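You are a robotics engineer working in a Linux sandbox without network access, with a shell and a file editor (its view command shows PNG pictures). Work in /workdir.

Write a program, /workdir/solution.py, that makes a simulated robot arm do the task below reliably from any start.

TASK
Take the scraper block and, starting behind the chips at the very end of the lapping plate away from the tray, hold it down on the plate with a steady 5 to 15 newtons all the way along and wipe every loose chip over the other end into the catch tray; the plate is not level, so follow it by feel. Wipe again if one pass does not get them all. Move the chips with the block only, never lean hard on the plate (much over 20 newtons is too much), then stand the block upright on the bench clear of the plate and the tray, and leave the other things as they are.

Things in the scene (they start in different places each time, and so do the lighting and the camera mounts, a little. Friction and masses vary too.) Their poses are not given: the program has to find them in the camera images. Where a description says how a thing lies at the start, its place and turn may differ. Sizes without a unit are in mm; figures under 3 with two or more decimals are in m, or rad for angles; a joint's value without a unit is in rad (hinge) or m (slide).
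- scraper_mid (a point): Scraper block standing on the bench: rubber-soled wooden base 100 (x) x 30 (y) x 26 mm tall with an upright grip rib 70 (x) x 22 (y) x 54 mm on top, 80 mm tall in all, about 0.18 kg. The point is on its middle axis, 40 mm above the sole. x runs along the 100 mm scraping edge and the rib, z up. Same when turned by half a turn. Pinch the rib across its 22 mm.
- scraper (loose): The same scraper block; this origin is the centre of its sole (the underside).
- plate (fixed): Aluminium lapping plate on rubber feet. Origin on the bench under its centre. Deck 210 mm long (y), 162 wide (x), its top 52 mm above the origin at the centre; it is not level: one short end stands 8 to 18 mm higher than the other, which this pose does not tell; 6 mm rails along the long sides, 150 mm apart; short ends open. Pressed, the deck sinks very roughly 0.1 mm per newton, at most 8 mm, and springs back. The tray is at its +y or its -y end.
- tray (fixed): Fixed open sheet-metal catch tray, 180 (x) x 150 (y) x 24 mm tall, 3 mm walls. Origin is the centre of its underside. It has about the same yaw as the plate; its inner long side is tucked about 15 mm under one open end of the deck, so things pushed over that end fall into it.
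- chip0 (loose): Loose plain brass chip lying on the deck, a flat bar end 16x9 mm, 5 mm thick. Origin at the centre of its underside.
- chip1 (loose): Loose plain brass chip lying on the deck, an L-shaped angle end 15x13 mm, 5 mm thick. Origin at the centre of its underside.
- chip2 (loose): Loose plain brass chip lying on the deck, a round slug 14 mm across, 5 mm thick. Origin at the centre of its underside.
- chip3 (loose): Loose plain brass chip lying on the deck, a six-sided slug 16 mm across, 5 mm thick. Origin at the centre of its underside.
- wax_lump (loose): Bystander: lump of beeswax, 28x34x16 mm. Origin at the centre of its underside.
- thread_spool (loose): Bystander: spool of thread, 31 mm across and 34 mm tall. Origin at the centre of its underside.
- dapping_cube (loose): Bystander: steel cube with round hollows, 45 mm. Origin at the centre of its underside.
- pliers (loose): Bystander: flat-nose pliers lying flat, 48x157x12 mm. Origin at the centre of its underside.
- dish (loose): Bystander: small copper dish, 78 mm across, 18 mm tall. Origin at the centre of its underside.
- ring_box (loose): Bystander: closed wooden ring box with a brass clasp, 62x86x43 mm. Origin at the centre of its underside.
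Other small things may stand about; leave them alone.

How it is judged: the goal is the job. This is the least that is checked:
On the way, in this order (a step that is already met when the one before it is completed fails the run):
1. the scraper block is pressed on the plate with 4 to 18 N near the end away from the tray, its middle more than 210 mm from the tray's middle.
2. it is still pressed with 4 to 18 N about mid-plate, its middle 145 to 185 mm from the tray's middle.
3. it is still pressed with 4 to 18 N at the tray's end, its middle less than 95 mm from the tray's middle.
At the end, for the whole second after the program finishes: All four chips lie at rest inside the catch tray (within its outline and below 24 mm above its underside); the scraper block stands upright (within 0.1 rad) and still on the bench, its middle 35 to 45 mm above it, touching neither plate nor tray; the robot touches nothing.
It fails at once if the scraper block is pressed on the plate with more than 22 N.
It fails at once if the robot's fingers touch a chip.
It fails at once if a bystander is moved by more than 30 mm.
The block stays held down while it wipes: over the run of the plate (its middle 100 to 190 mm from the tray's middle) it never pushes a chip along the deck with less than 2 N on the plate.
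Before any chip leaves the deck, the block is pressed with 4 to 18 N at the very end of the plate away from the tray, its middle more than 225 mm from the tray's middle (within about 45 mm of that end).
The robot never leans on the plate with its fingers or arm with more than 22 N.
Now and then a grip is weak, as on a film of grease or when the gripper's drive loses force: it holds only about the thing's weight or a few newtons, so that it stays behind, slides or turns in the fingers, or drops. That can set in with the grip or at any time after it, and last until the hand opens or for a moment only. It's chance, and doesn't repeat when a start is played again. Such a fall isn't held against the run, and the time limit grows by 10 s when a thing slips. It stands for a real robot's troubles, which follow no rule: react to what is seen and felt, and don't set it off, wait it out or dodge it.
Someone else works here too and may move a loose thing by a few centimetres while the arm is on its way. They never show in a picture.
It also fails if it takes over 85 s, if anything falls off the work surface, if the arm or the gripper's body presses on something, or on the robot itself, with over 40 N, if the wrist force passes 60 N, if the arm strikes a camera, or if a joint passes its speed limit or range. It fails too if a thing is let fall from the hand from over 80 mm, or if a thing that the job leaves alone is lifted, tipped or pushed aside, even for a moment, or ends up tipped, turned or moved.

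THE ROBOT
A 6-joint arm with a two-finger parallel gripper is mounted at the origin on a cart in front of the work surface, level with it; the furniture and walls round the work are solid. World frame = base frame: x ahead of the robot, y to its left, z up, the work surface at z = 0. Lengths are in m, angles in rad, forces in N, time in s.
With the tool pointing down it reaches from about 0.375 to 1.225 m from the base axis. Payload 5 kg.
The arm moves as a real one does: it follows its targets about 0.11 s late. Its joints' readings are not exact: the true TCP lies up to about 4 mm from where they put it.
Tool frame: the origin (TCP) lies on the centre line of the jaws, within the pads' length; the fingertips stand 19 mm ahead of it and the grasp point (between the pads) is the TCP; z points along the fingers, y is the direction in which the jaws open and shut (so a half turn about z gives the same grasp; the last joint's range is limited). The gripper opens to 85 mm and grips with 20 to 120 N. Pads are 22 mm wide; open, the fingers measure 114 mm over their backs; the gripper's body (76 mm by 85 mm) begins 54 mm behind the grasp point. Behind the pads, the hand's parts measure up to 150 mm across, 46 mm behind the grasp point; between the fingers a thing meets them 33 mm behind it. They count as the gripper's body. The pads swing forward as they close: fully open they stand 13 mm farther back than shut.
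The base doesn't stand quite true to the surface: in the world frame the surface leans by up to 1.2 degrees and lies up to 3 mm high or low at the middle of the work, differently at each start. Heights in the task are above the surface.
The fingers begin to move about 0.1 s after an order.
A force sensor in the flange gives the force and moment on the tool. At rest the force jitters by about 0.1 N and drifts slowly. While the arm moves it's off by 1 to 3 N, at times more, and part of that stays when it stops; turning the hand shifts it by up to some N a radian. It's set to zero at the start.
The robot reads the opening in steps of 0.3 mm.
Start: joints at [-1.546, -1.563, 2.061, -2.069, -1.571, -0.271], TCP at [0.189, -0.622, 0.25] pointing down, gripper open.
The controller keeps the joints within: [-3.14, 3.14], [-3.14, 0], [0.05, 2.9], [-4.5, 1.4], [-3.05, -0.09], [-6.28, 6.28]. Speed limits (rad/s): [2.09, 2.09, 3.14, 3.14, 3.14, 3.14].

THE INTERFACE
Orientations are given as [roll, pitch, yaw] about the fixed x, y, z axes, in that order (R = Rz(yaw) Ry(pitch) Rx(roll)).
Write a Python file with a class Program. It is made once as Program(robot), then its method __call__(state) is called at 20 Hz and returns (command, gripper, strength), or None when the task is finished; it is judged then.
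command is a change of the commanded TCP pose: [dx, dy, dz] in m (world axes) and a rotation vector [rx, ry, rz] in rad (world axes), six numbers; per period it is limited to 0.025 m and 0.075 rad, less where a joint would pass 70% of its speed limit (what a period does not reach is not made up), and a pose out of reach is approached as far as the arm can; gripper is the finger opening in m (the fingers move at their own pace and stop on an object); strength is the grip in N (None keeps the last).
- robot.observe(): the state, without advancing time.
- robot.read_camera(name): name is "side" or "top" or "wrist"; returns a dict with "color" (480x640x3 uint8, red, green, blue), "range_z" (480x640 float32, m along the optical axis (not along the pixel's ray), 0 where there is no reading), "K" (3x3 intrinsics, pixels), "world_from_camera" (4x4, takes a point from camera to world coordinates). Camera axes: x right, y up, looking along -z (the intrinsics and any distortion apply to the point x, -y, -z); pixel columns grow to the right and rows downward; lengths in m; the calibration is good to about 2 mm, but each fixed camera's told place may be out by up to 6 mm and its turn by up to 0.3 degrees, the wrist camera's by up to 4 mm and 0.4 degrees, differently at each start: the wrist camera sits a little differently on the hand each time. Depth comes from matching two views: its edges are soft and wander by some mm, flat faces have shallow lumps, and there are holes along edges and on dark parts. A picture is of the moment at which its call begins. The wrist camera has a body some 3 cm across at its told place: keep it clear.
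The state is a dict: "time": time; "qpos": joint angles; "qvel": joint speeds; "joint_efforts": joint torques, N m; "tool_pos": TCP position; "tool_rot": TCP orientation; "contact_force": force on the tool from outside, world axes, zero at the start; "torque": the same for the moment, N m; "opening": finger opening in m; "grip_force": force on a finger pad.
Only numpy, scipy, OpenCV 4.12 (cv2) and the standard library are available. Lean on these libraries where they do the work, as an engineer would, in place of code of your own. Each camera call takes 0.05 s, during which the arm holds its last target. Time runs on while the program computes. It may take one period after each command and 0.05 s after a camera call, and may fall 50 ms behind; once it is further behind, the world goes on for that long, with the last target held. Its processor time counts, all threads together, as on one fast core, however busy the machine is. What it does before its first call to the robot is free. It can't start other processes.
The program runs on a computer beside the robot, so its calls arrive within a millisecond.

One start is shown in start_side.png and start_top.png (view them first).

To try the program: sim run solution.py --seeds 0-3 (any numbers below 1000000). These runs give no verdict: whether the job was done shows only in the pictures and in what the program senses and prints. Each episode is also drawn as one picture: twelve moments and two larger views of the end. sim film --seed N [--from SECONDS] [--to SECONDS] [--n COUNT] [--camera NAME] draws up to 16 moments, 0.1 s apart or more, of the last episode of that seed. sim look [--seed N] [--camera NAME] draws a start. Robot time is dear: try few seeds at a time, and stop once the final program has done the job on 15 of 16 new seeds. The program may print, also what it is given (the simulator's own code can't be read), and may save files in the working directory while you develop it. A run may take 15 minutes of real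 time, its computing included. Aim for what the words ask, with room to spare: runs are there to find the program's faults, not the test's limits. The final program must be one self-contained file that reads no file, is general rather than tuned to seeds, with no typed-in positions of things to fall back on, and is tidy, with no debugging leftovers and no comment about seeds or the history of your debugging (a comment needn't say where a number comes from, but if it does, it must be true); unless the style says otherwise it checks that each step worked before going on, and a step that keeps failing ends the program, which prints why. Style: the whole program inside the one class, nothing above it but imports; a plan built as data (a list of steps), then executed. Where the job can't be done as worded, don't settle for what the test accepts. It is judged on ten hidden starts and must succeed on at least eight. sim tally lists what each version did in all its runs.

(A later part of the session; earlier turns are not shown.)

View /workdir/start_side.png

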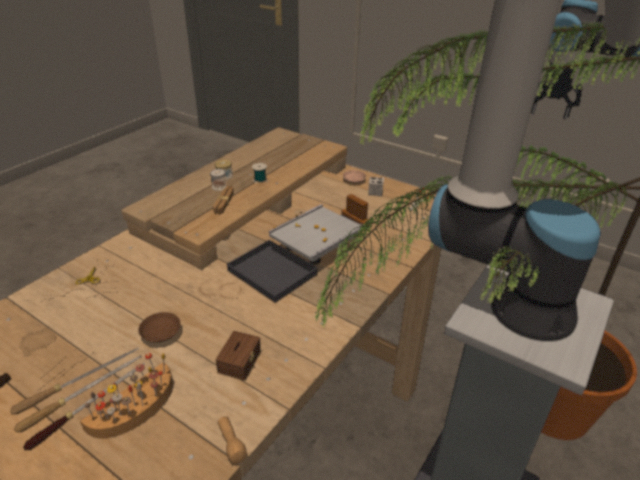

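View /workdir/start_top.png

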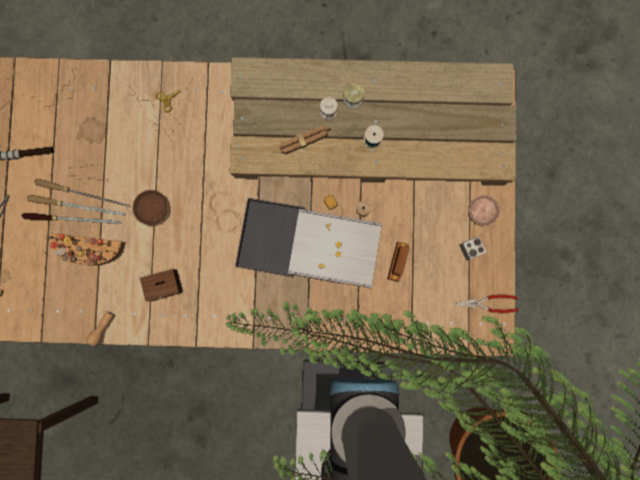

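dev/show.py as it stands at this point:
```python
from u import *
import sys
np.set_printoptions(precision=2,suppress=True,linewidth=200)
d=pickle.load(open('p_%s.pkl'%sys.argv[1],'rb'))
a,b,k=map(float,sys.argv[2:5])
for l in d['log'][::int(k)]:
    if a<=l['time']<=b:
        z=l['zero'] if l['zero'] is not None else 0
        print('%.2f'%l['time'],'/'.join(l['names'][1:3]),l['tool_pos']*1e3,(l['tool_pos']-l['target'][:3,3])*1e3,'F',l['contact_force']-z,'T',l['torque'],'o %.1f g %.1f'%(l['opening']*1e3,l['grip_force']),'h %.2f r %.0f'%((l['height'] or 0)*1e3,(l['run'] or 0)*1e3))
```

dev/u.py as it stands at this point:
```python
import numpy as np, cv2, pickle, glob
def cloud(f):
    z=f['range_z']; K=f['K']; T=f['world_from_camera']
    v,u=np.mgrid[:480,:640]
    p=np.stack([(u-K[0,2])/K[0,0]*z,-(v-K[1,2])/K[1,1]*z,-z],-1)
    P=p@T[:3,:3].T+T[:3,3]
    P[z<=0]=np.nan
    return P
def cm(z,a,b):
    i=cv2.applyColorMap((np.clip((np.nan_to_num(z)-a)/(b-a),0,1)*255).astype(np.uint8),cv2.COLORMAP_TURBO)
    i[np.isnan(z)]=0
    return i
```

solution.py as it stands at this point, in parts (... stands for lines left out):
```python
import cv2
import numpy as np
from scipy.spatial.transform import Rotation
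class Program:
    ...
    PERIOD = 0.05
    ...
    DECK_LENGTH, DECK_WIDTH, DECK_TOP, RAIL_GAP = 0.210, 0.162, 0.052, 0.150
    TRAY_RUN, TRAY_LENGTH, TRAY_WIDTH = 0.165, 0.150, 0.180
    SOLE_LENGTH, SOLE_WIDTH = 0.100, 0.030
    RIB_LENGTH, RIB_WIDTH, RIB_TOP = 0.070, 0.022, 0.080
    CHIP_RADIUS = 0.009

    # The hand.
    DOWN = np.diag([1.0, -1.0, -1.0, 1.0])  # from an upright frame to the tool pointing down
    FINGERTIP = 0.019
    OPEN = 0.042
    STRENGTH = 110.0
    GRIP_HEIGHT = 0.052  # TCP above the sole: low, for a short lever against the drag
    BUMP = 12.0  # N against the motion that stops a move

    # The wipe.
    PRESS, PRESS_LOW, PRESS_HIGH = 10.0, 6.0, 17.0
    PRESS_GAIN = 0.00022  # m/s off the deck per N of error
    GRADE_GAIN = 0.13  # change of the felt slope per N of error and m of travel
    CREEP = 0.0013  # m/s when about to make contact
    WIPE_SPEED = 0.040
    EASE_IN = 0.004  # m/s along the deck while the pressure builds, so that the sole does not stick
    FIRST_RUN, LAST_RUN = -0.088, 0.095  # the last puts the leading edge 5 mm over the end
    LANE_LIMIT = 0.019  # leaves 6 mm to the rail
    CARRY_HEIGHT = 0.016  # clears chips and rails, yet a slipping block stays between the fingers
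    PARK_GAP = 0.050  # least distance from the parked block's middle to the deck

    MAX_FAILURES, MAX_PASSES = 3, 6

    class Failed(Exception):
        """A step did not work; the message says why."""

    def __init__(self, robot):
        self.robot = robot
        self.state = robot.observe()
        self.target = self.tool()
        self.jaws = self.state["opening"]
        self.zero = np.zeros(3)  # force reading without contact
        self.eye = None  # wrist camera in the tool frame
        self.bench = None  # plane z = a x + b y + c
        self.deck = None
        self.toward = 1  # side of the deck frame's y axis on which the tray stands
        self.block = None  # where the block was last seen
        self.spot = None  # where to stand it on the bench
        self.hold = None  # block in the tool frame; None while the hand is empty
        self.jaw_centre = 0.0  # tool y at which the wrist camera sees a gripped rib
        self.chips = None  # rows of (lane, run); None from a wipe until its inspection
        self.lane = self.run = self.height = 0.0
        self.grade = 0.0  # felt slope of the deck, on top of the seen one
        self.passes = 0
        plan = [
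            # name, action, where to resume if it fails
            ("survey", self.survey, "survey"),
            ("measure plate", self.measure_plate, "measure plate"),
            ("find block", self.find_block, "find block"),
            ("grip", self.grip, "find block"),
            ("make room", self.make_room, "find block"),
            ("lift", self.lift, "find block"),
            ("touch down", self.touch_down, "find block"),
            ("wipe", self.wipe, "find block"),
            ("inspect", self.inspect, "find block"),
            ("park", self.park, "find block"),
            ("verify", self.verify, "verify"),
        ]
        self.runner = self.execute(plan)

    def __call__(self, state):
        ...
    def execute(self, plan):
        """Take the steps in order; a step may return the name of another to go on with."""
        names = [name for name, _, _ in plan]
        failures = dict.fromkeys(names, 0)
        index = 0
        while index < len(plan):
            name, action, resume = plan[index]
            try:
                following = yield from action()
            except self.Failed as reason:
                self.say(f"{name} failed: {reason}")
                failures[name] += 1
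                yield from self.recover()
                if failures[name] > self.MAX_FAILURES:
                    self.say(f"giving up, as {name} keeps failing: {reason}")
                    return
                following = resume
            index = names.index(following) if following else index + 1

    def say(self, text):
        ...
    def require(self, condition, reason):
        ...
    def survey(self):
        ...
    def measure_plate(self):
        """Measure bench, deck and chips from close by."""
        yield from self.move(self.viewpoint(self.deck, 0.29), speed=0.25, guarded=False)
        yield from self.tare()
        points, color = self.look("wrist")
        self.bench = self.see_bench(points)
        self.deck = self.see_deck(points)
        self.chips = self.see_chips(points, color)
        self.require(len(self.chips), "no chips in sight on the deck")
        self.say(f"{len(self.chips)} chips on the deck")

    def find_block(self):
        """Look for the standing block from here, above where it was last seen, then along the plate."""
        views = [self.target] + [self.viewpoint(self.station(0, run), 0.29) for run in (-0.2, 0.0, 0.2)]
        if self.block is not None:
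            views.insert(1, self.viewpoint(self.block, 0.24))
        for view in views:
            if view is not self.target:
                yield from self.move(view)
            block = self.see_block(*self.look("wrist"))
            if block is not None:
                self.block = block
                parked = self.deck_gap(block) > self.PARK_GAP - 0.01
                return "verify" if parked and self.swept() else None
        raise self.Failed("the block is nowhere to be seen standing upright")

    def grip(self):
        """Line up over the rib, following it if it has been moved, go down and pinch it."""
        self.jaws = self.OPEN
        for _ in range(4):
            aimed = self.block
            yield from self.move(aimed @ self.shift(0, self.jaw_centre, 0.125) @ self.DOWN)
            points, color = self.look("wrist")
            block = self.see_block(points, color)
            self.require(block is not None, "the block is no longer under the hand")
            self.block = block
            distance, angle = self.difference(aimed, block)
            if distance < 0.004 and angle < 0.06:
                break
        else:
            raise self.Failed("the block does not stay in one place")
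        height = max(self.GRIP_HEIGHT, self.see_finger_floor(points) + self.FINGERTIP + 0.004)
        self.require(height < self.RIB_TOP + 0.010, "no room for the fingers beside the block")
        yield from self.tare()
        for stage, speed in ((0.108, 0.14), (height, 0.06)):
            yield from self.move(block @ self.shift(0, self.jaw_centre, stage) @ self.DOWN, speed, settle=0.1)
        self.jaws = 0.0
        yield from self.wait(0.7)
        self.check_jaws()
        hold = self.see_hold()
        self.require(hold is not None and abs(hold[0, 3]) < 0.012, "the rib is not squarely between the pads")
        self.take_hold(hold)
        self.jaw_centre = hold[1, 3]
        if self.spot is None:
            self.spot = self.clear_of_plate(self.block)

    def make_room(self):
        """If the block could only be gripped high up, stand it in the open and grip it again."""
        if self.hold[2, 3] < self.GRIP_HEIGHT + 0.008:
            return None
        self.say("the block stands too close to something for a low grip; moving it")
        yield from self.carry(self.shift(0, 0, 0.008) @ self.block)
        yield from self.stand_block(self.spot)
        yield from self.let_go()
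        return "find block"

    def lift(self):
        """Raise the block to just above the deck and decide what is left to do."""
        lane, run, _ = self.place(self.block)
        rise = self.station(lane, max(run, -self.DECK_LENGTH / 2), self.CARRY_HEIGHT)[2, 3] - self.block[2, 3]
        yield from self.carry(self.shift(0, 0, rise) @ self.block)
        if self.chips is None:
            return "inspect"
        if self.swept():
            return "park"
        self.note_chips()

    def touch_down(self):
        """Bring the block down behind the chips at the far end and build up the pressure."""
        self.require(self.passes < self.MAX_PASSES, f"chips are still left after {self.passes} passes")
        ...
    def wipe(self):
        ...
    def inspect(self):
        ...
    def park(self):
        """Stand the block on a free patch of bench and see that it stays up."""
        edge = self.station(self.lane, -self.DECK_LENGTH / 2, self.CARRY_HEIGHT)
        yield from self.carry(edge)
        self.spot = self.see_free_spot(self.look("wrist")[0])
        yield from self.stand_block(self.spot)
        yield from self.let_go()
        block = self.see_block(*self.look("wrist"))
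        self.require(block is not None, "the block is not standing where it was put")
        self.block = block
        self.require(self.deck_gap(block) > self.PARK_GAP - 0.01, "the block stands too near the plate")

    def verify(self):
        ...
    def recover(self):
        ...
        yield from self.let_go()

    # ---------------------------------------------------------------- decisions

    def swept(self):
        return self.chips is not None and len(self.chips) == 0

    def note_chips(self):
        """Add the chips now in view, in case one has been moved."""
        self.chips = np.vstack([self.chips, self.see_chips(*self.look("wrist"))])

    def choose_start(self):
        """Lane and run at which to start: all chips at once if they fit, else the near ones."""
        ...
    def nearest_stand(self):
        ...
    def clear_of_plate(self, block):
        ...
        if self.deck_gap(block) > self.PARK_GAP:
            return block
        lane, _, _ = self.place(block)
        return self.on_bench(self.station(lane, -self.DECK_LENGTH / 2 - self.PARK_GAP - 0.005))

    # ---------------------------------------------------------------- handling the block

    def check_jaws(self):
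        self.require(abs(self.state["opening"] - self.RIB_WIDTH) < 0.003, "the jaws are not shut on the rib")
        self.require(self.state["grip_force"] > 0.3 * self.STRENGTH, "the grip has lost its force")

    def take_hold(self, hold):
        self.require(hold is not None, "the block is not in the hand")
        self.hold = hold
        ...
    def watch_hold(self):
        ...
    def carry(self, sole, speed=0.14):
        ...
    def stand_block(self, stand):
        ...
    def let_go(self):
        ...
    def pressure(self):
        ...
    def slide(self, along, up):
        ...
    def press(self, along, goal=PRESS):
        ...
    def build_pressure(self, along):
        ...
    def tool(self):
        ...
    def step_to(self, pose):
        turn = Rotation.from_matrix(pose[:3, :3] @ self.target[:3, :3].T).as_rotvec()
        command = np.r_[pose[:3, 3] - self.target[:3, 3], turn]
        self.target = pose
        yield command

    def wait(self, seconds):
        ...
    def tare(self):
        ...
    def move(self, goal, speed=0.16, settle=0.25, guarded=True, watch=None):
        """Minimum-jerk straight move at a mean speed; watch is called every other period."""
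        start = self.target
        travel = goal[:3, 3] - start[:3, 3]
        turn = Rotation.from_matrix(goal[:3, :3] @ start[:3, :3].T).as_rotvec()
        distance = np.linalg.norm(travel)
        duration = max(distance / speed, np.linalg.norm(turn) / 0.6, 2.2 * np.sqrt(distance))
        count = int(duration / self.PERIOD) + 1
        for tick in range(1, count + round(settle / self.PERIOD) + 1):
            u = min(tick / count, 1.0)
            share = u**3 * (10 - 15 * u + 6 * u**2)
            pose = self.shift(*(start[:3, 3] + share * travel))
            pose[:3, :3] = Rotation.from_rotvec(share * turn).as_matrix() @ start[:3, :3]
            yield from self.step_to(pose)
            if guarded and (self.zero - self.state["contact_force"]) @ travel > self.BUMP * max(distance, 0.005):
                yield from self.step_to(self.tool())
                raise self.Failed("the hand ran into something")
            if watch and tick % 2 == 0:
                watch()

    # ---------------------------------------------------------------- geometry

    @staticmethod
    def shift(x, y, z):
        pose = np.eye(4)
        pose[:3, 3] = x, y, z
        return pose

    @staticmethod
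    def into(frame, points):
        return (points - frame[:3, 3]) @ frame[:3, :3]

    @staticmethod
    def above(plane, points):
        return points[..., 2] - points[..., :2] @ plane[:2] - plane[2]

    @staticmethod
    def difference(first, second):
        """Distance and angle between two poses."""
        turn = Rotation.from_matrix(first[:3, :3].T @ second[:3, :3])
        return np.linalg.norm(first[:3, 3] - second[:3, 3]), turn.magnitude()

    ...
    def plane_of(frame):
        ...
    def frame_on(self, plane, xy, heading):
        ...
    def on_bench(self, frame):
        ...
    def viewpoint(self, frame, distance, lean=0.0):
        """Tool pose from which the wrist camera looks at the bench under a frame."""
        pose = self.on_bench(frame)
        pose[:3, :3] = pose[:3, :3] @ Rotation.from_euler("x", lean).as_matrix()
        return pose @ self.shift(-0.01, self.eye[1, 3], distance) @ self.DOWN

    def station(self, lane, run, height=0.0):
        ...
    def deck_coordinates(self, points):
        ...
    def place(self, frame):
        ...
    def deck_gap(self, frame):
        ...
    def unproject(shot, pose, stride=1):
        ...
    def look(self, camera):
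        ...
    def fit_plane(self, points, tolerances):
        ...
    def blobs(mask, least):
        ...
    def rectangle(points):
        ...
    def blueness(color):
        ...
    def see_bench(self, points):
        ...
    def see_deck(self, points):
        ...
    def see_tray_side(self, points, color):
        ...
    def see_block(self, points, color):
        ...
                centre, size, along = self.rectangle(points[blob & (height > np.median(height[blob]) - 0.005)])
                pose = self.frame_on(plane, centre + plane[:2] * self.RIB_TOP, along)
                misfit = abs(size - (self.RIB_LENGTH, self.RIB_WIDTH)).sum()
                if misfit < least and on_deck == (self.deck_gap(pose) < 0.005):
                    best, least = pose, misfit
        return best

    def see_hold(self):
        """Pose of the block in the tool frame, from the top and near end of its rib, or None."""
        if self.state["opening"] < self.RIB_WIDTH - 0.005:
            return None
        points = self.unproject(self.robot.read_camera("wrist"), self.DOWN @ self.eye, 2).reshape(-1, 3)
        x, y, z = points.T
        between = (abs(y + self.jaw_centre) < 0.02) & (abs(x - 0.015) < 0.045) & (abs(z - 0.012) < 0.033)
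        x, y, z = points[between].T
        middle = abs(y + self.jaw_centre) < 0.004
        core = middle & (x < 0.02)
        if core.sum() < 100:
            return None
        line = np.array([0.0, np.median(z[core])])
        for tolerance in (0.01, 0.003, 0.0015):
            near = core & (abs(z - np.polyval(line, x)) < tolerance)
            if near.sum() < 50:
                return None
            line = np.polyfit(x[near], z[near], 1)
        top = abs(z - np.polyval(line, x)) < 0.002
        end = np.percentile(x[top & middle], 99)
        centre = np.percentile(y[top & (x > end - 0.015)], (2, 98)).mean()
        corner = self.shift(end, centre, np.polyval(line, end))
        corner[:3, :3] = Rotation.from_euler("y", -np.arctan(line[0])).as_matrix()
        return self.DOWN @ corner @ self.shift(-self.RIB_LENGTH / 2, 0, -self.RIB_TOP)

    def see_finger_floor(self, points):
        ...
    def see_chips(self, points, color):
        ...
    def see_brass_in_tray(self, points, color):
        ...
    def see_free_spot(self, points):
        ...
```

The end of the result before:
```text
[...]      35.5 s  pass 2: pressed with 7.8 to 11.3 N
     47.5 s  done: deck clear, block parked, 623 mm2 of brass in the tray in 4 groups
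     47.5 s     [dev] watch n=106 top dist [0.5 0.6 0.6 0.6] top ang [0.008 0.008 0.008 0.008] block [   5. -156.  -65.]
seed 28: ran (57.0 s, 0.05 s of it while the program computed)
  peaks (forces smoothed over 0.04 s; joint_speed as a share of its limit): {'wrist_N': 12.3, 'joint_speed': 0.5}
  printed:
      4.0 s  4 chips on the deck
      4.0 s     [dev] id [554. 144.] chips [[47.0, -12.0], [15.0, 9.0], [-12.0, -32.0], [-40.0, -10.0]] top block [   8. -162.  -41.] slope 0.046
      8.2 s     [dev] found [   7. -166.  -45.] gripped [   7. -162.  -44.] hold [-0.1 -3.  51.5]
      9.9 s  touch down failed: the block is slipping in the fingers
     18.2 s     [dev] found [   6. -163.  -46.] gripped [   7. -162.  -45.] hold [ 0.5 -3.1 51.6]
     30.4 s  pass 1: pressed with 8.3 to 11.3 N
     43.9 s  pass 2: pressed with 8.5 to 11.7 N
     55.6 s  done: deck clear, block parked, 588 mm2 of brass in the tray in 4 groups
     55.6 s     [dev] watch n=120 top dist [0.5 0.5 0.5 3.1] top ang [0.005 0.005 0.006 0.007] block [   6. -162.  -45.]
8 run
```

```bash
cd /workdir/dev; S="s/\[[^]]*\] \[[^]]*\]//"; python3 show.py 554_144 8.2 15 2 | cut -c1-60,70-150; python3 -c "
from u import *
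r=[]
for n in ('520_180','565_157','515_172'):
  d=pickle.load(open(glob.glob('p_%s?_%s*.pkl'%(n[:2],n[4:6]))[0],'rb'))['shots']
  r.append(np.hstack([cv2.resize(d[0][2]['color'][170:350,200:440,::-1],(640,480)),d[1][2]['color'][...,::-1]]))
cv2.imwrite('/tmp/a.png',np.vstack(r))"
```

View /tmp/a.png

```text
8.30 lift/carry [513.86 -14.72  51.3 ] [ 0.17 -0.08 -2.03] F0.26  4.99] T [0.02 0.5  0.06] o 20.9 g 107.1 h 0.00 r 0
8.45 lift/carry [513.55 -14.58  52.81] [ -0.17   0.07 -11.556 -0.51 -3.39] T [-0.08  0.04  0.03] o 20.9 g 107.4 h 0.00 r 0
8.60 lift/carry [513.6  -14.61  62.  ] [ -0.17   0.07 -20.692 -0.24 -3.98] T [-0.08  0.02  0.03] o 20.9 g 107.4 h 0.00 r 0
8.75 lift/carry [513.83 -14.69  78.9 ] [  0.     0.01 -22.121 -0.92 -2.86] T [-0.08  0.01  0.03] o 20.9 g 107.4 h 0.00 r 0
8.90 lift/carry [513.99 -14.75  97.29] [  0.14  -0.03 -14.754 -0.22 -2.12] T [-0.07  0.    0.02] o 20.9 g 107.4 h 0.00 r 0
9.05 lift/carry [514.   -14.75 109.83] [ 0.14 -0.03 -4.46] F0.29 -2.71] T [-0.07  0.02  0.02] o 20.9 g 107.4 h 0.00 r 0
9.20 lift/carry [513.87 -14.7  113.81] [ 0.01  0.02 -0.48] F0.33 -2.66] T [-0.05  0.06  0.04] o 20.9 g 107.4 h 0.00 r 0
9.35 touch_down/touch_down [513.77 -14.67 114.18] [-0.1  -0. F [-0.07 -0.65 -2.61] T [-0.04  0.06  0.02] o 20.9 g 107.4 h 0.00 r -88
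9.50 touch_down/touch_down [513.75 -14.59 114.18] [-0.28 -2. F [-0.33 -0.51 -2.74] T [-0.08  0.06  0.03] o 20.9 g 107.4 h 0.00 r -88
9.65 touch_down/touch_down [513.86 -13.19 114.2 ] [-0.66 -8. F [ 0.38 -0.65 -3.22] T [-0.15  0.06  0.03] o 20.9 g 107.4 h 0.00 r -88
9.80 touch_down/touch_down [514.24  -7.95 114.28] [ -1.08 -135] F [-0.24 -1.53 -1.84] T [-0.19  0.09  0.02] o 21.2 g 79.0 h 0.00 r -88
9.95 recover/wait [514.93   1.91 114.44] [ -0.86 -11.42  -0..54 -1.5  -2.63] T [-0.23  0.06  0.02] o 20.9 g 107.4 h 0.00 r -88
10.10 recover/wait [515.57  12.13 114.6 ] [-0.23 -1.2  -0.151 -0.18 -1.74] T [0.02 0.06 0.02] o 20.9 g 107.4 h 0.00 r -88
10.25 recover/stand_block [515.67  13.29 114.64] [ 0.15  2.8F [-0.03 -0.57 -2.2 ] T [-0.06  0.05  0.02] o 20.9 g 107.4 h 0.00 r -88
10.40 recover/stand_block [515.44  11.02 114.61] [ 1.01 11.8F [-0.15  0.93 -3.22] T [0.06 0.04 0.03] o 20.9 g 107.4 h 0.00 r -88
10.55 recover/stand_block [514.55   1.53 114.54] [ 1.21 13.5F [ 0.49  0.15 -3.19] T [0.02 0.05 0.04] o 20.9 g 107.5 h 0.00 r -88
10.70 recover/stand_block [513.5   -9.66 114.45] [ 0.44  5.2F [ 0.31 -0.99 -2.23] T [-0.14  0.06  0.04] o 20.9 g 107.5 h 0.00 r -88
10.85 recover/stand_block [513.03 -14.3  114.42] [-0.03  0.6F [-0.28 -0.39 -2.23] T [-0.12  0.06  0.03] o 20.9 g 107.5 h 0.00 r -88
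11.00 recover/stand_block [512.95 -14.85 114.4 ] [-0.12  0.0F [ 0.08  0.02 -2.  ] T [-0.08  0.05  0.04] o 20.9 g 107.5 h 0.00 r -88
11.10 recover/stand_block [512.98 -14.89 114.19] [-0.18  0.0F [-0.34  0.09 -1.6 ] T [-0.07  0.05  0.05] o 20.9 g 107.5 h 0.00 r -88
11.25 recover/stand_block [513.22 -14.91 110.06] [-0.13 -0.0F [ 0.08  0.06 -0.7 ] T [-0.07  0.04  0.03] o 20.9 g 107.5 h 0.00 r -88
11.40 recover/stand_block [513.44 -14.89  96.97] [-0.13 -0.1F [ 1.09 -0.43  0.83] T [-0.07  0.03  0.03] o 20.9 g 107.5 h 0.00 r -88
11.55 recover/stand_block [513.51 -14.78  78.45] [-0.21 -0.0F [-0.98  0.57  0.3 ] T [-0.07  0.03  0.03] o 20.9 g 107.5 h 0.00 r -88
11.70 recover/stand_block [513.47 -14.65  63.26] [-0.28  0.0F [-0.44 -0.28 -2.41] T [-0.07  0.03  0.03] o 20.9 g 107.5 h 0.00 r -88
11.85 recover/stand_block [513.46 -14.61  57.04] [-0.28  0.0F [ 0.04  0.2  -2.44] T [-0.07  0.03  0.03] o 20.9 g 107.5 h 0.00 r -88
12.00 recover/stand_block [513.59 -14.64  56.32] [-0.16  0.0F [ 0.11  0.09 -1.76] T [-0.07  0.04  0.04] o 20.9 g 107.5 h 0.00 r -88
12.15 recover/stand_block [513.62 -14.64  56.3 ] [-0.12  0.0F [-0.38  0.13 -1.86] T [-0.07  0.04  0.04] o 20.9 g 107.5 h 0.00 r -88
12.25 recover/stand_block [513.63 -14.64  56.31] [-0.12  0.0F [-0.62 -0.09 -1.95] T [-0.06  0.04  0.03] o 20.9 g 107.5 h 0.00 r -88
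12.35 recover/stand_block [513.63 -14.65  56.31] [-0.   -0. F [ 0.37  0.01 -0.09] T [-0.08  0.04  0.03] o 20.9 g 107.5 h 0.00 r -88
12.45 recover/stand_block [513.63 -14.65  56.24] [ 0.   -0. F [ 0.59 -0.03  0.05] T [-0.07  0.04  0.03] o 20.9 g 107.5 h 0.00 r -88
12.55 recover/stand_block [513.62 -14.65  56.12] [-0.01  0. F [ 0.23  0.1  -0.05] T [-0.07  0.04  0.04] o 20.9 g 107.5 h 0.00 r -88
12.65 recover/stand_block [513.64 -14.64  55.99] [0.01 0.    0.3  -0.13 -0.18] T [-0.07  0.03  0.03] o 20.9 g 107.5 h 0.00 r -88
12.75 recover/stand_block [513.64 -14.65  55.87] [ 0.01 -0.0F [ 0.27 -0.21  0.15] T [-0.07  0.05  0.03] o 20.9 g 107.5 h 0.00 r -88
12.85 recover/stand_block [513.63 -14.65  55.73] [-0.  -0.   0.26 -0.53 -0.22] T [-0.07  0.04  0.02] o 20.9 g 107.5 h 0.00 r -88
12.95 recover/stand_block [513.63 -14.65  55.6 ] [-0.   -0. F [ 0.   -0.36 -0.36] T [-0.06  0.04  0.03] o 20.9 g 107.5 h 0.00 r -88
13.05 recover/stand_block [513.63 -14.65  55.47] [-0.  -0.   0.12 -0.03 -0.12] T [-0.06  0.04  0.03] o 20.9 g 107.5 h 0.00 r -88
13.15 recover/stand_block [513.63 -14.65  55.34] [0.  0.  0.5 0.22 0.02] T [-0.06  0.03  0.02] o 20.9 g 107.5 h 0.00 r -88
13.25 recover/stand_block [513.63 -14.65  55.21] [-0.   0.  -0.11  0.02  0.29] T [-0.06  0.04  0.02] o 20.9 g 107.5 h 0.00 r -88
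13.35 recover/stand_block [513.63 -14.64  55.08] [-0.   0.   0.06 -0.37  0.01] T [-0.07  0.03  0.02] o 20.9 g 107.5 h 0.00 r -88
13.45 recover/stand_block [513.62 -14.64  54.95] [-0.01  0.0F [0.31 0.04 0.47] T [-0.07  0.03  0.03] o 20.9 g 107.5 h 0.00 r -88
13.55 recover/stand_block [513.63 -14.65  54.82] [ 0.   -0. F [ 0.27 -0.52  0.44] T [-0.06  0.04  0.02] o 20.9 g 107.5 h 0.00 r -88
13.65 recover/stand_block [513.63 -14.65  54.69] [-0.  -0.   0.34 -0.47  0.33] T [-0.07  0.04  0.02] o 20.9 g 107.5 h 0.00 r -88
13.75 recover/stand_block [513.63 -14.65  54.56] [ 0.   -0. F [-0.16  0.05  0.16] T [-0.07  0.05  0.03] o 20.9 g 107.5 h 0.00 r -88
13.85 recover/stand_block [513.64 -14.66  54.46] [0. 0. 0.] -0.11  3.48] T [0.02 0.43 0.04] o 20.9 g 107.6 h 0.00 r -88
14.00 recover/let_go [513.67 -14.66  54.48] [ 0.03 -0.01  0..42 -0.25  1.8 ] T [-0.03  0.17  0.04] o 20.9 g 107.8 h 0.00 r -88
14.10 recover/let_go [513.7  -14.68  54.51] [ 0.06 -0.02  0.02 0.02 2.67] T [-0.06  0.03  0.03] o 26.7 g 0.0 h 0.00 r -88
14.20 recover/let_go [513.77 -14.71  54.56] [ 0.13 -0.05  0.57 0.04 2.11] T [-0.08  0.03  0.03] o 41.1 g 0.0 h 0.00 r -88
14.30 recover/let_go [513.77 -14.71  54.56] [ 0.13 -0.05  0..26 -0.41  1.97] T [-0.07  0.04  0.04] o 41.9 g 0.0 h 0.00 r -88
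14.40 recover/let_go [513.76 -14.7   54.56] [ 0.12 -0.05 -0..58 -0.02  1.63] T [-0.07  0.04  0.03] o 41.9 g 0.0 h 0.00 r -88
14.50 recover/let_go [513.7  -14.69  54.71] [ 0.06 -0.03 -6..24 -0.76  1.18] T [-0.07  0.04  0.03] o 41.9 g 0.0 h 0.00 r -88
14.60 recover/let_go [513.55 -14.65  57.79] [ -0.09   0.01 -[-0.99 -0.68 -0.54] T [-0.06  0.04  0.03] o 41.9 g 0.0 h 0.00 r -88
14.70 recover/let_go [513.49 -14.64  68.38] [ -0.15   0.02 -[-0.52 -0.13 -0.09] T [-0.05  0.06  0.03] o 41.9 g 0.0 h 0.00 r -88
14.80 recover/let_go [513.7  -14.7   86.26] [  0.06  -0.05 -[ 0.52 -0.52 -0.62] T [-0.05  0.04  0.02] o 41.9 g 0.0 h 0.00 r -88
14.90 recover/let_go [513.99 -14.79 106.09] [  0.35  -0.14 -[0.26 0.1  1.02] T [-0.05  0.04  0.03] o 41.9 g 0.0 h 0.00 r -88
15.00 recover/let_go [514.16 -14.83 121.17] [ 0.52 -0.18 -8..28 -0.41  1.5 ] T [-0.05  0.05  0.03] o 41.9 g 0.0 h 0.00 r -88
```

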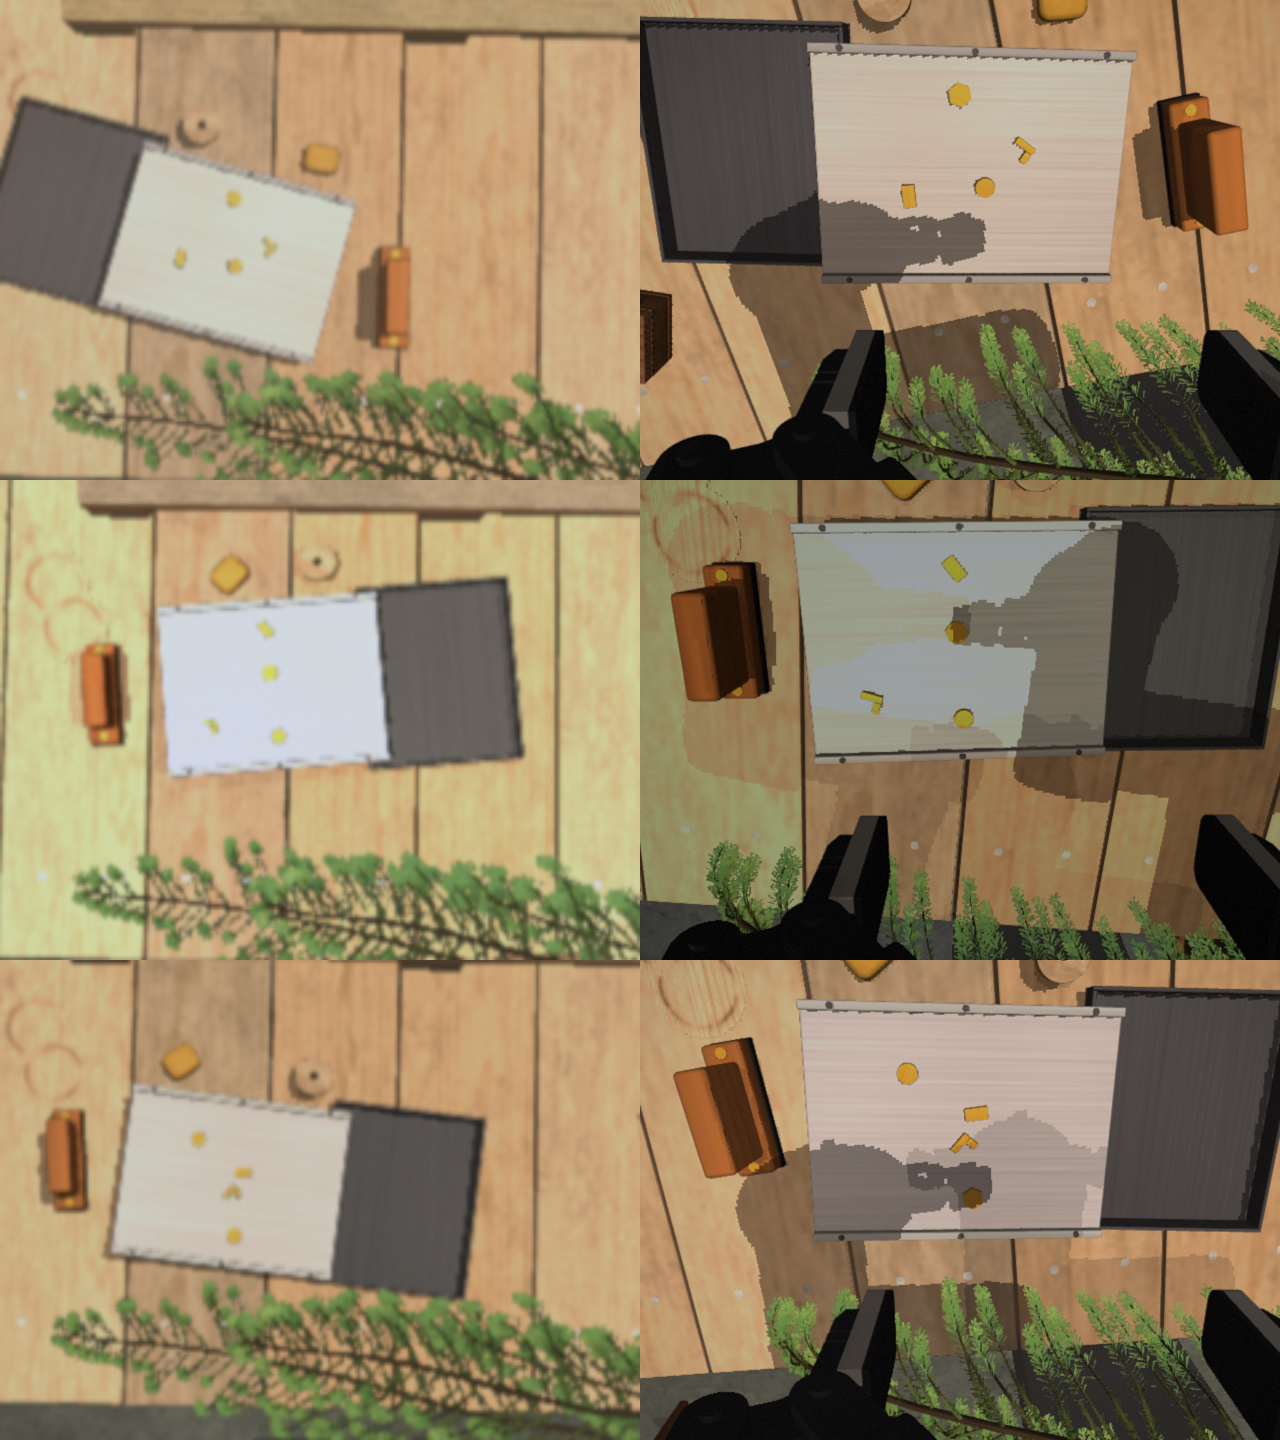

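```bash
cd /workdir; python3 - <<'E'
s=open('solution.py').read()
def rep(a,b):
    global s
    assert s.count(a)==1,a
    s=s.replace(a,b)
rep('''            ("grip", self.grip''','''            ("right block", self.right_block, "find block"),
            ("grip", self.grip''')
rep('''        """Look for the standing block from here''','''        """Look for the block from here''')
rep('''            block = self.see_block(*self.look("wrist"))
            if block is not None:
                self.block = block
                parked = self.deck_gap(block) > self.PARK_GAP - 0.01
                return "verify" if parked and self.swept() else None
        raise self.Failed("the block is nowhere to be seen standing upright")
''','''            points, color = self.look("wrist")
            block = self.see_block(points, color)
            if block is not None:
                self.block = block
                return "verify" if self.parked() and self.swept() else "grip"
            self.fallen = self.see_fallen_block(points)
            if self.fallen is not None:
                return "right block"
        raise self.Failed("the block is nowhere to be seen")

    def right_block(self):
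        """Pinch the fallen block by the ends of its rib with the hand leaning, and swing it upright."""
        self.say("the block has fallen over; standing it up")
        self.jaws = self.WIDE
        yield from self.move(self.fallen @ self.shift(-0.03, self.eye[1, 3], 0.22) @ self.DOWN, guarded=False)
        points, _ = self.look("wrist")
        fallen = self.see_fallen_block(points)
        self.require(fallen is not None, "the fallen block is no longer under the hand")
        self.block = self.on_bench(fallen)

        def hand(height, pitch, back=0.0):
            pinch = fallen @ self.shift(0, self.jaw_centre, height) @ self.turn("y", pitch)
            return pinch @ self.shift(0, 0, back) @ self.DOWN

        lying, standing = -self.LEAN, -self.LEAN + np.pi / 2 + self.SAG
        x, y, z = self.into(hand(0.021, lying), points[self.above(self.bench, points) > 0.012]).T
        in_the_way = (abs(x) < 0.05) & (abs(y) < 0.08) & (z < 0.02) & ((abs(y) > 0.055) | (z < -0.04))
        self.require(in_the_way.sum() < 100, "no room for the hand beside the fallen block")
        yield from self.move(hand(0.021, lying, 0.09), guarded=False)
        yield from self.tare()
        yield from self.move(hand(0.021, lying), speed=0.06)
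        self.jaws = 0.0
        yield from self.wait(0.6)
        try:
            self.check_jaws(self.RIB_LENGTH)
            yield from self.move(hand(self.PINCH + 0.014, lying), settle=0)
            yield from self.move(hand(self.PINCH + 0.014, standing), guarded=False)
            self.check_jaws(self.RIB_LENGTH)
            yield from self.move(hand(self.PINCH + 0.006, standing), guarded=False)
            yield from self.lower(2 * self.CREEP, 0.012)
        except self.Failed as reason:
            self.say(f"lost hold of the block: {reason}")
        self.jaws = self.WIDE
        yield from self.wait(0.5)
        yield from self.move(self.target @ self.shift(0, 0, -0.10), settle=0, guarded=False)
        yield from self.move(self.viewpoint(self.block, 0.24), guarded=False)
        yield from self.tare()
        return "find block"
''')
rep('''        self.require(self.deck_gap(block) > self.PARK_GAP - 0.01, "the block stands too near the plate")''','''        self.require(self.parked(), "the block stands too near the plate")''')
rep('''    def note_chips(self):''','''    def parked(self):
        return self.deck_gap(self.block) > self.PARK_GAP - 0.01

    def note_chips(self):''')
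rep('''    def check_jaws(self):
        self.require(abs(self.state["opening"] - self.RIB_WIDTH) < 0.003''','''    def check_jaws(self, width=RIB_WIDTH):
        self.require(abs(self.state["opening"] - width) < 0.003''')
rep('''        yield from self.tare()
        for _ in range(80):
            if (self.state["contact_force"] - self.zero)[2] > 2.0:
                yield from self.step_to(self.tool())
                break
            yield from self.step_to(self.shift(0, 0, -self.CREEP * self.PERIOD) @ self.target)
        self.watch_hold()
''','''        yield from self.lower(self.CREEP, 0.005)
        self.watch_hold()

    def lower(self, speed, depth):
        """Go straight down until contact is felt, but no further than the depth."""
        yield from self.tare()
        for _ in range(round(depth / speed / self.PERIOD)):
            if (self.state["contact_force"] - self.zero)[2] > 2.0:
                yield from self.step_to(self.tool())
                return
            yield from self.step_to(self.shift(0, 0, -speed * self.PERIOD) @ self.target)
''')
rep('''    OPEN = 0.042
''','''    OPEN, WIDE = 0.042, 0.085
''')
rep('''    MAX_FAILURES''' + ''', MAX_PASSES''','''    # Standing a fallen block up.
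    PINCH = 0.058  # distance of the pinch from the sole
    LEAN = 0.96  # of the hand from the vertical at the pinch
    SAG = 0.07  # the rib is thinner than the base, so it lies sloping down

    MAX_FAILURES, MAX_PASSES''')
rep('''        self.spot = None ''','''        self.fallen = None  # see see_fallen_block
        self.spot = None ''')
rep('''    @staticmethod
    def into(''','''    @staticmethod
    def turn(axis, angle):
        pose = np.eye(4)
        pose[:3, :3] = Rotation.from_euler(axis, angle).as_matrix()
        return pose

    @staticmethod
    def into(''')
rep('''        pose = self.on_bench(frame)
        pose[:3, :3] = pose[:3, :3] @ Rotation.from_euler("x", lean).as_matrix()
        return pose @ self''','''        return self.on_bench(frame) @ self.turn("x", lean) @ self''')
rep('''        corner = self.shift(end, centre, np.polyval(line, end))
        corner[:3, :3] = Rotation.from_euler("y", -np.arctan(line[0])).as_matrix()
''','''        corner = self.shift(end, centre, np.polyval(line, end)) @ self.turn("y", -np.arctan(line[0]))
''')
rep('''    def see_hold(self):''','''    def see_fallen_block(self, points):
        """For a block on its side: a frame on the bench under the pinch, x towards the sole; or None."""
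        off_deck = (abs(self.into(self.deck, points)[..., :2]) > (0.09, self.DECK_LENGTH / 2 + 0.006)).any(axis=-1)
        for blob in self.blobs(off_deck & (abs(self.above(self.bench, points) - 0.027) < 0.009), 2000):
            centre, size, along = self.rectangle(points[blob])
            if abs(size - (self.SOLE_LENGTH, self.RIB_TOP)).max() > 0.012:
                continue
            for side in (1, -1):
                frame = self.frame_on(self.bench, centre, along) @ self.turn("z", side * np.pi / 2)
                x, y, _ = self.into(frame, points[blob]).T
                rib = y[x < -0.01]
                if abs(np.ptp(rib) - self.RIB_LENGTH) < 0.010:
                    top = np.percentile(x, 0.5)
                    return frame @ self.shift(top + self.RIB_TOP - self.PINCH, np.percentile(rib, (2, 98)).mean(), 0)
        return None

    def see_hold(self):''')
rep('''        self.fallen = None  # see see_fallen_block''','''        self.fallen = None  # where it lies, if it has fallen over''')
rep('''        turn = Rotation.from_matrix(pose[:3, :3] @ self.target[:3, :3].T).as_rotvec()
        command = np.r_[pose[:3, 3] - self.target[:3, 3], turn]''','''        rotation = Rotation.from_matrix(pose[:3, :3] @ self.target[:3, :3].T).as_rotvec()
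        command = np.r_[pose[:3, 3] - self.target[:3, 3], rotation]''')
rep('''        turn = Rotation.from_matrix(goal''','''        rotation = Rotation.from_matrix(goal''')
rep("np.linalg.norm(turn) / 0.6","np.linalg.norm(rotation) / 0.65")
rep("share * turn","share * rotation")
rep('''        turn = Rotation.from_matrix(first[:3, :3].T @ second[:3, :3])
        return np.linalg.norm(first[:3, 3] - second[:3, 3]), turn.magnitude()''','''        rotation = Rotation.from_matrix(first[:3, :3].T @ second[:3, :3])
        return np.linalg.norm(first[:3, 3] - second[:3, 3]), rotation.magnitude()''')
open('solution.py','w').write(s)
E
cd dev; cat > t3.py <<'E'
import sys; sys.path.insert(0,'..')
from u import *
from solution import Program
np.set_printoptions(precision=3,suppress=True)
for fn in ('old/p_525_127.pkl','old/p_526_32.pkl'):
    d=pickle.load(open(fn,'rb')); p=Program.__new__(Program); p.__dict__.update(d['vars']); p.hold=None
    for n,st,f in d['shots'][-6:]:
        class R: read_camera=lambda s,n:f
        p.robot=R(); p.state=st
        P,c=p.look('wrist'); F=p.see_fallen_block(P)
        print(fn,st['time'],None if F is None else (p.place(F),F[:3,0]))
E
python3 t3.py
```

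```text
old/p_525_127.pkl 61.7 (array([ 0.002, -0.211, -0.07 ]), array([-0.344, -0.939, -0.005]))
old/p_525_127.pkl 63.25 None
old/p_525_127.pkl 66.55 (array([ 0.002, -0.213, -0.07 ]), array([-0.327, -0.945, -0.005]))
old/p_525_127.pkl 67.6 (array([ 0.   , -0.213, -0.07 ]), array([-0.308, -0.952, -0.005]))
old/p_525_127.pkl 69.15 (array([ 0.003, -0.211, -0.07 ]), array([-0.323, -0.946, -0.005]))
old/p_525_127.pkl 70.7 None
old/p_526_32.pkl 30.25 (array([-0.031, -0.215, -0.064]), array([-0.069, -0.998, -0.009]))
old/p_526_32.pkl 31.8 None
old/p_526_32.pkl 35.1 (array([-0.032, -0.214, -0.064]), array([-0.064, -0.998, -0.009]))
old/p_526_32.pkl 36.15 (array([-0.033, -0.214, -0.064]), array([-0.046, -0.999, -0.009]))
old/p_526_32.pkl 37.7 (array([-0.032, -0.216, -0.064]), array([-0.07 , -0.998, -0.009]))
old/p_526_32.pkl 39.25 None
```

```bash
cd /workdir; sed -i 's|        self.block = self.on_bench(fallen)$|        self.block = self.on_bench(fallen @ self.turn("z", np.pi / 2))|' solution.py
mk(){ (cat solution.py dev/tail.py dev/fault.py; echo "FAULT=dict(step='$2',when=lambda s,p:$3,dur=$4,fake=$5,gap=$6)") > dev/f_$1.py; }
mk F park 'p[1]<-0.108' 99 True 0.0228
mk H touch_down 'p[1]>-0.147' 99 True 0.0228
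mv dev/p_*.pkl dev/old/
for x in F:18 H:19 F:24; do echo "== $x"; sim run dev/f_${x%:*}.py --seeds ${x#*:} | grep -v "^1 run\|end h\|lane"; done
```

```text
== F:18
seed 18: ran (62.96 s, 0.06 s of it while the program computed)
  peaks (forces smoothed over 0.04 s; joint_speed as a share of its limit): {'wrist_N': 15.25, 'joint_speed': 0.5}
  printed:
      3.9 s  4 chips on the deck
      3.9 s     [dev] id [525. 127.] chips [[49.0, -6.0], [21.0, 34.0], [-12.0, -12.0], [-40.0, 30.0]] top block [  10. -166.  -78.] slope -0.092
      8.2 s     [dev] found [   3. -162.  -65.] gripped [   3. -162.  -66.] hold [ 0.4 -0.5 53. ]
     21.1 s  pass 1: pressed with 7.5 to 12.5 N
     35.4 s  pass 2: pressed with 7.8 to 11.7 N
     39.9 s     [dev] FAULT at [  18. -109.   16.]
     40.0 s  park failed: the block is slipping in the fingers
     41.6 s  the block has fallen over; standing it up
     61.5 s  done: deck clear, block parked, 620 mm2 of brass in the tray in 4 groups
     61.5 s     [dev] watch n=89 top dist [ 0.5  0.6  0.7 17.2] top ang [0.005 0.006 0.006 0.006] block [   1. -226.  -72.]
seed 18 drawn, picture: /workdir/pics/film_37_18.png
== H:19
seed 19: ran (59.61 s, 0.06 s of it while the program computed)
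  peaks (forces smoothed over 0.04 s; joint_speed as a share of its limit): {'wrist_N': 13.88, 'joint_speed': 0.45}
  printed:
      3.5 s  4 chips on the deck
      3.5 s     [dev] id [526.  32.] chips [[24.0, -59.0], [23.0, -1.0], [-22.0, -51.0], [-43.0, -10.0]] top block [  10. -163.  -64.] slope -0.070
      7.9 s     [dev] found [   5. -164.  -61.] gripped [   4. -166.  -61.] hold [ 0.5 -3.  52.1]
      9.9 s     [dev] FAULT at [  -1. -140.   13.]
     10.1 s  touch down failed: the block is slipping in the fingers
     11.7 s  the block has fallen over; standing it up
     32.3 s     [dev] found [  22. -223.  -64.] gripped [  22. -224.  -64.] hold [ 0.5 -3.2 52.4]
     46.0 s  pass 1: pressed with 7.9 to 13.0 N
     58.2 s  done: deck clear, block parked, 624 mm2 of brass in the tray in 4 groups
     58.2 s     [dev] watch n=90 top dist [ 0.4  0.6  0.6 31.7] top ang [0.005 0.005 0.007 0.007] block [   4. -165.  -64.]
seed 19 drawn, picture: /workdir/pics/film_38_19.png
== F:24
seed 24: ran (50.5 s, 0.05 s of it while the program computed)
  peaks (forces smoothed over 0.04 s; joint_speed as a share of its limit): {'wrist_N': 12.81, 'joint_speed': 0.45}
  printed:
      3.5 s  4 chips on the deck
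      3.5 s     [dev] id [517.  37.] chips [[49.0, -30.0], [20.0, -7.0], [-16.0, -21.0], [-42.0, 9.0]] top block [  -0. -162.  -42.] slope 0.089
      7.7 s     [dev] found [   6. -163.  -41.] gripped [   5. -161.  -42.] hold [-0.2 -4.2 52.5]
     19.4 s  pass 1: pressed with 7.6 to 10.5 N
     32.5 s  pass 2: pressed with 8.1 to 10.9 N
     37.0 s     [dev] FAULT at [  17. -113.   16.]
     37.2 s  park failed: the block is slipping in the fingers
     41.9 s     [dev] found [  23. -127.  -44.] gripped [  23. -128.  -44.] hold [-0.5 -4.1 71.2]
     41.9 s  the block stands too close to something for a low grip; moving it
     49.1 s  done: deck clear, block parked, 603 mm2 of brass in the tray in 4 groups
     49.1 s     [dev] watch n=95 top dist [ 0.4  0.5  0.5 32.8] top ang [0.005 0.006 0.006 0.006] block [   5. -160.  -39.]
seed 24 drawn, picture: /workdir/pics/film_39_24.png
```

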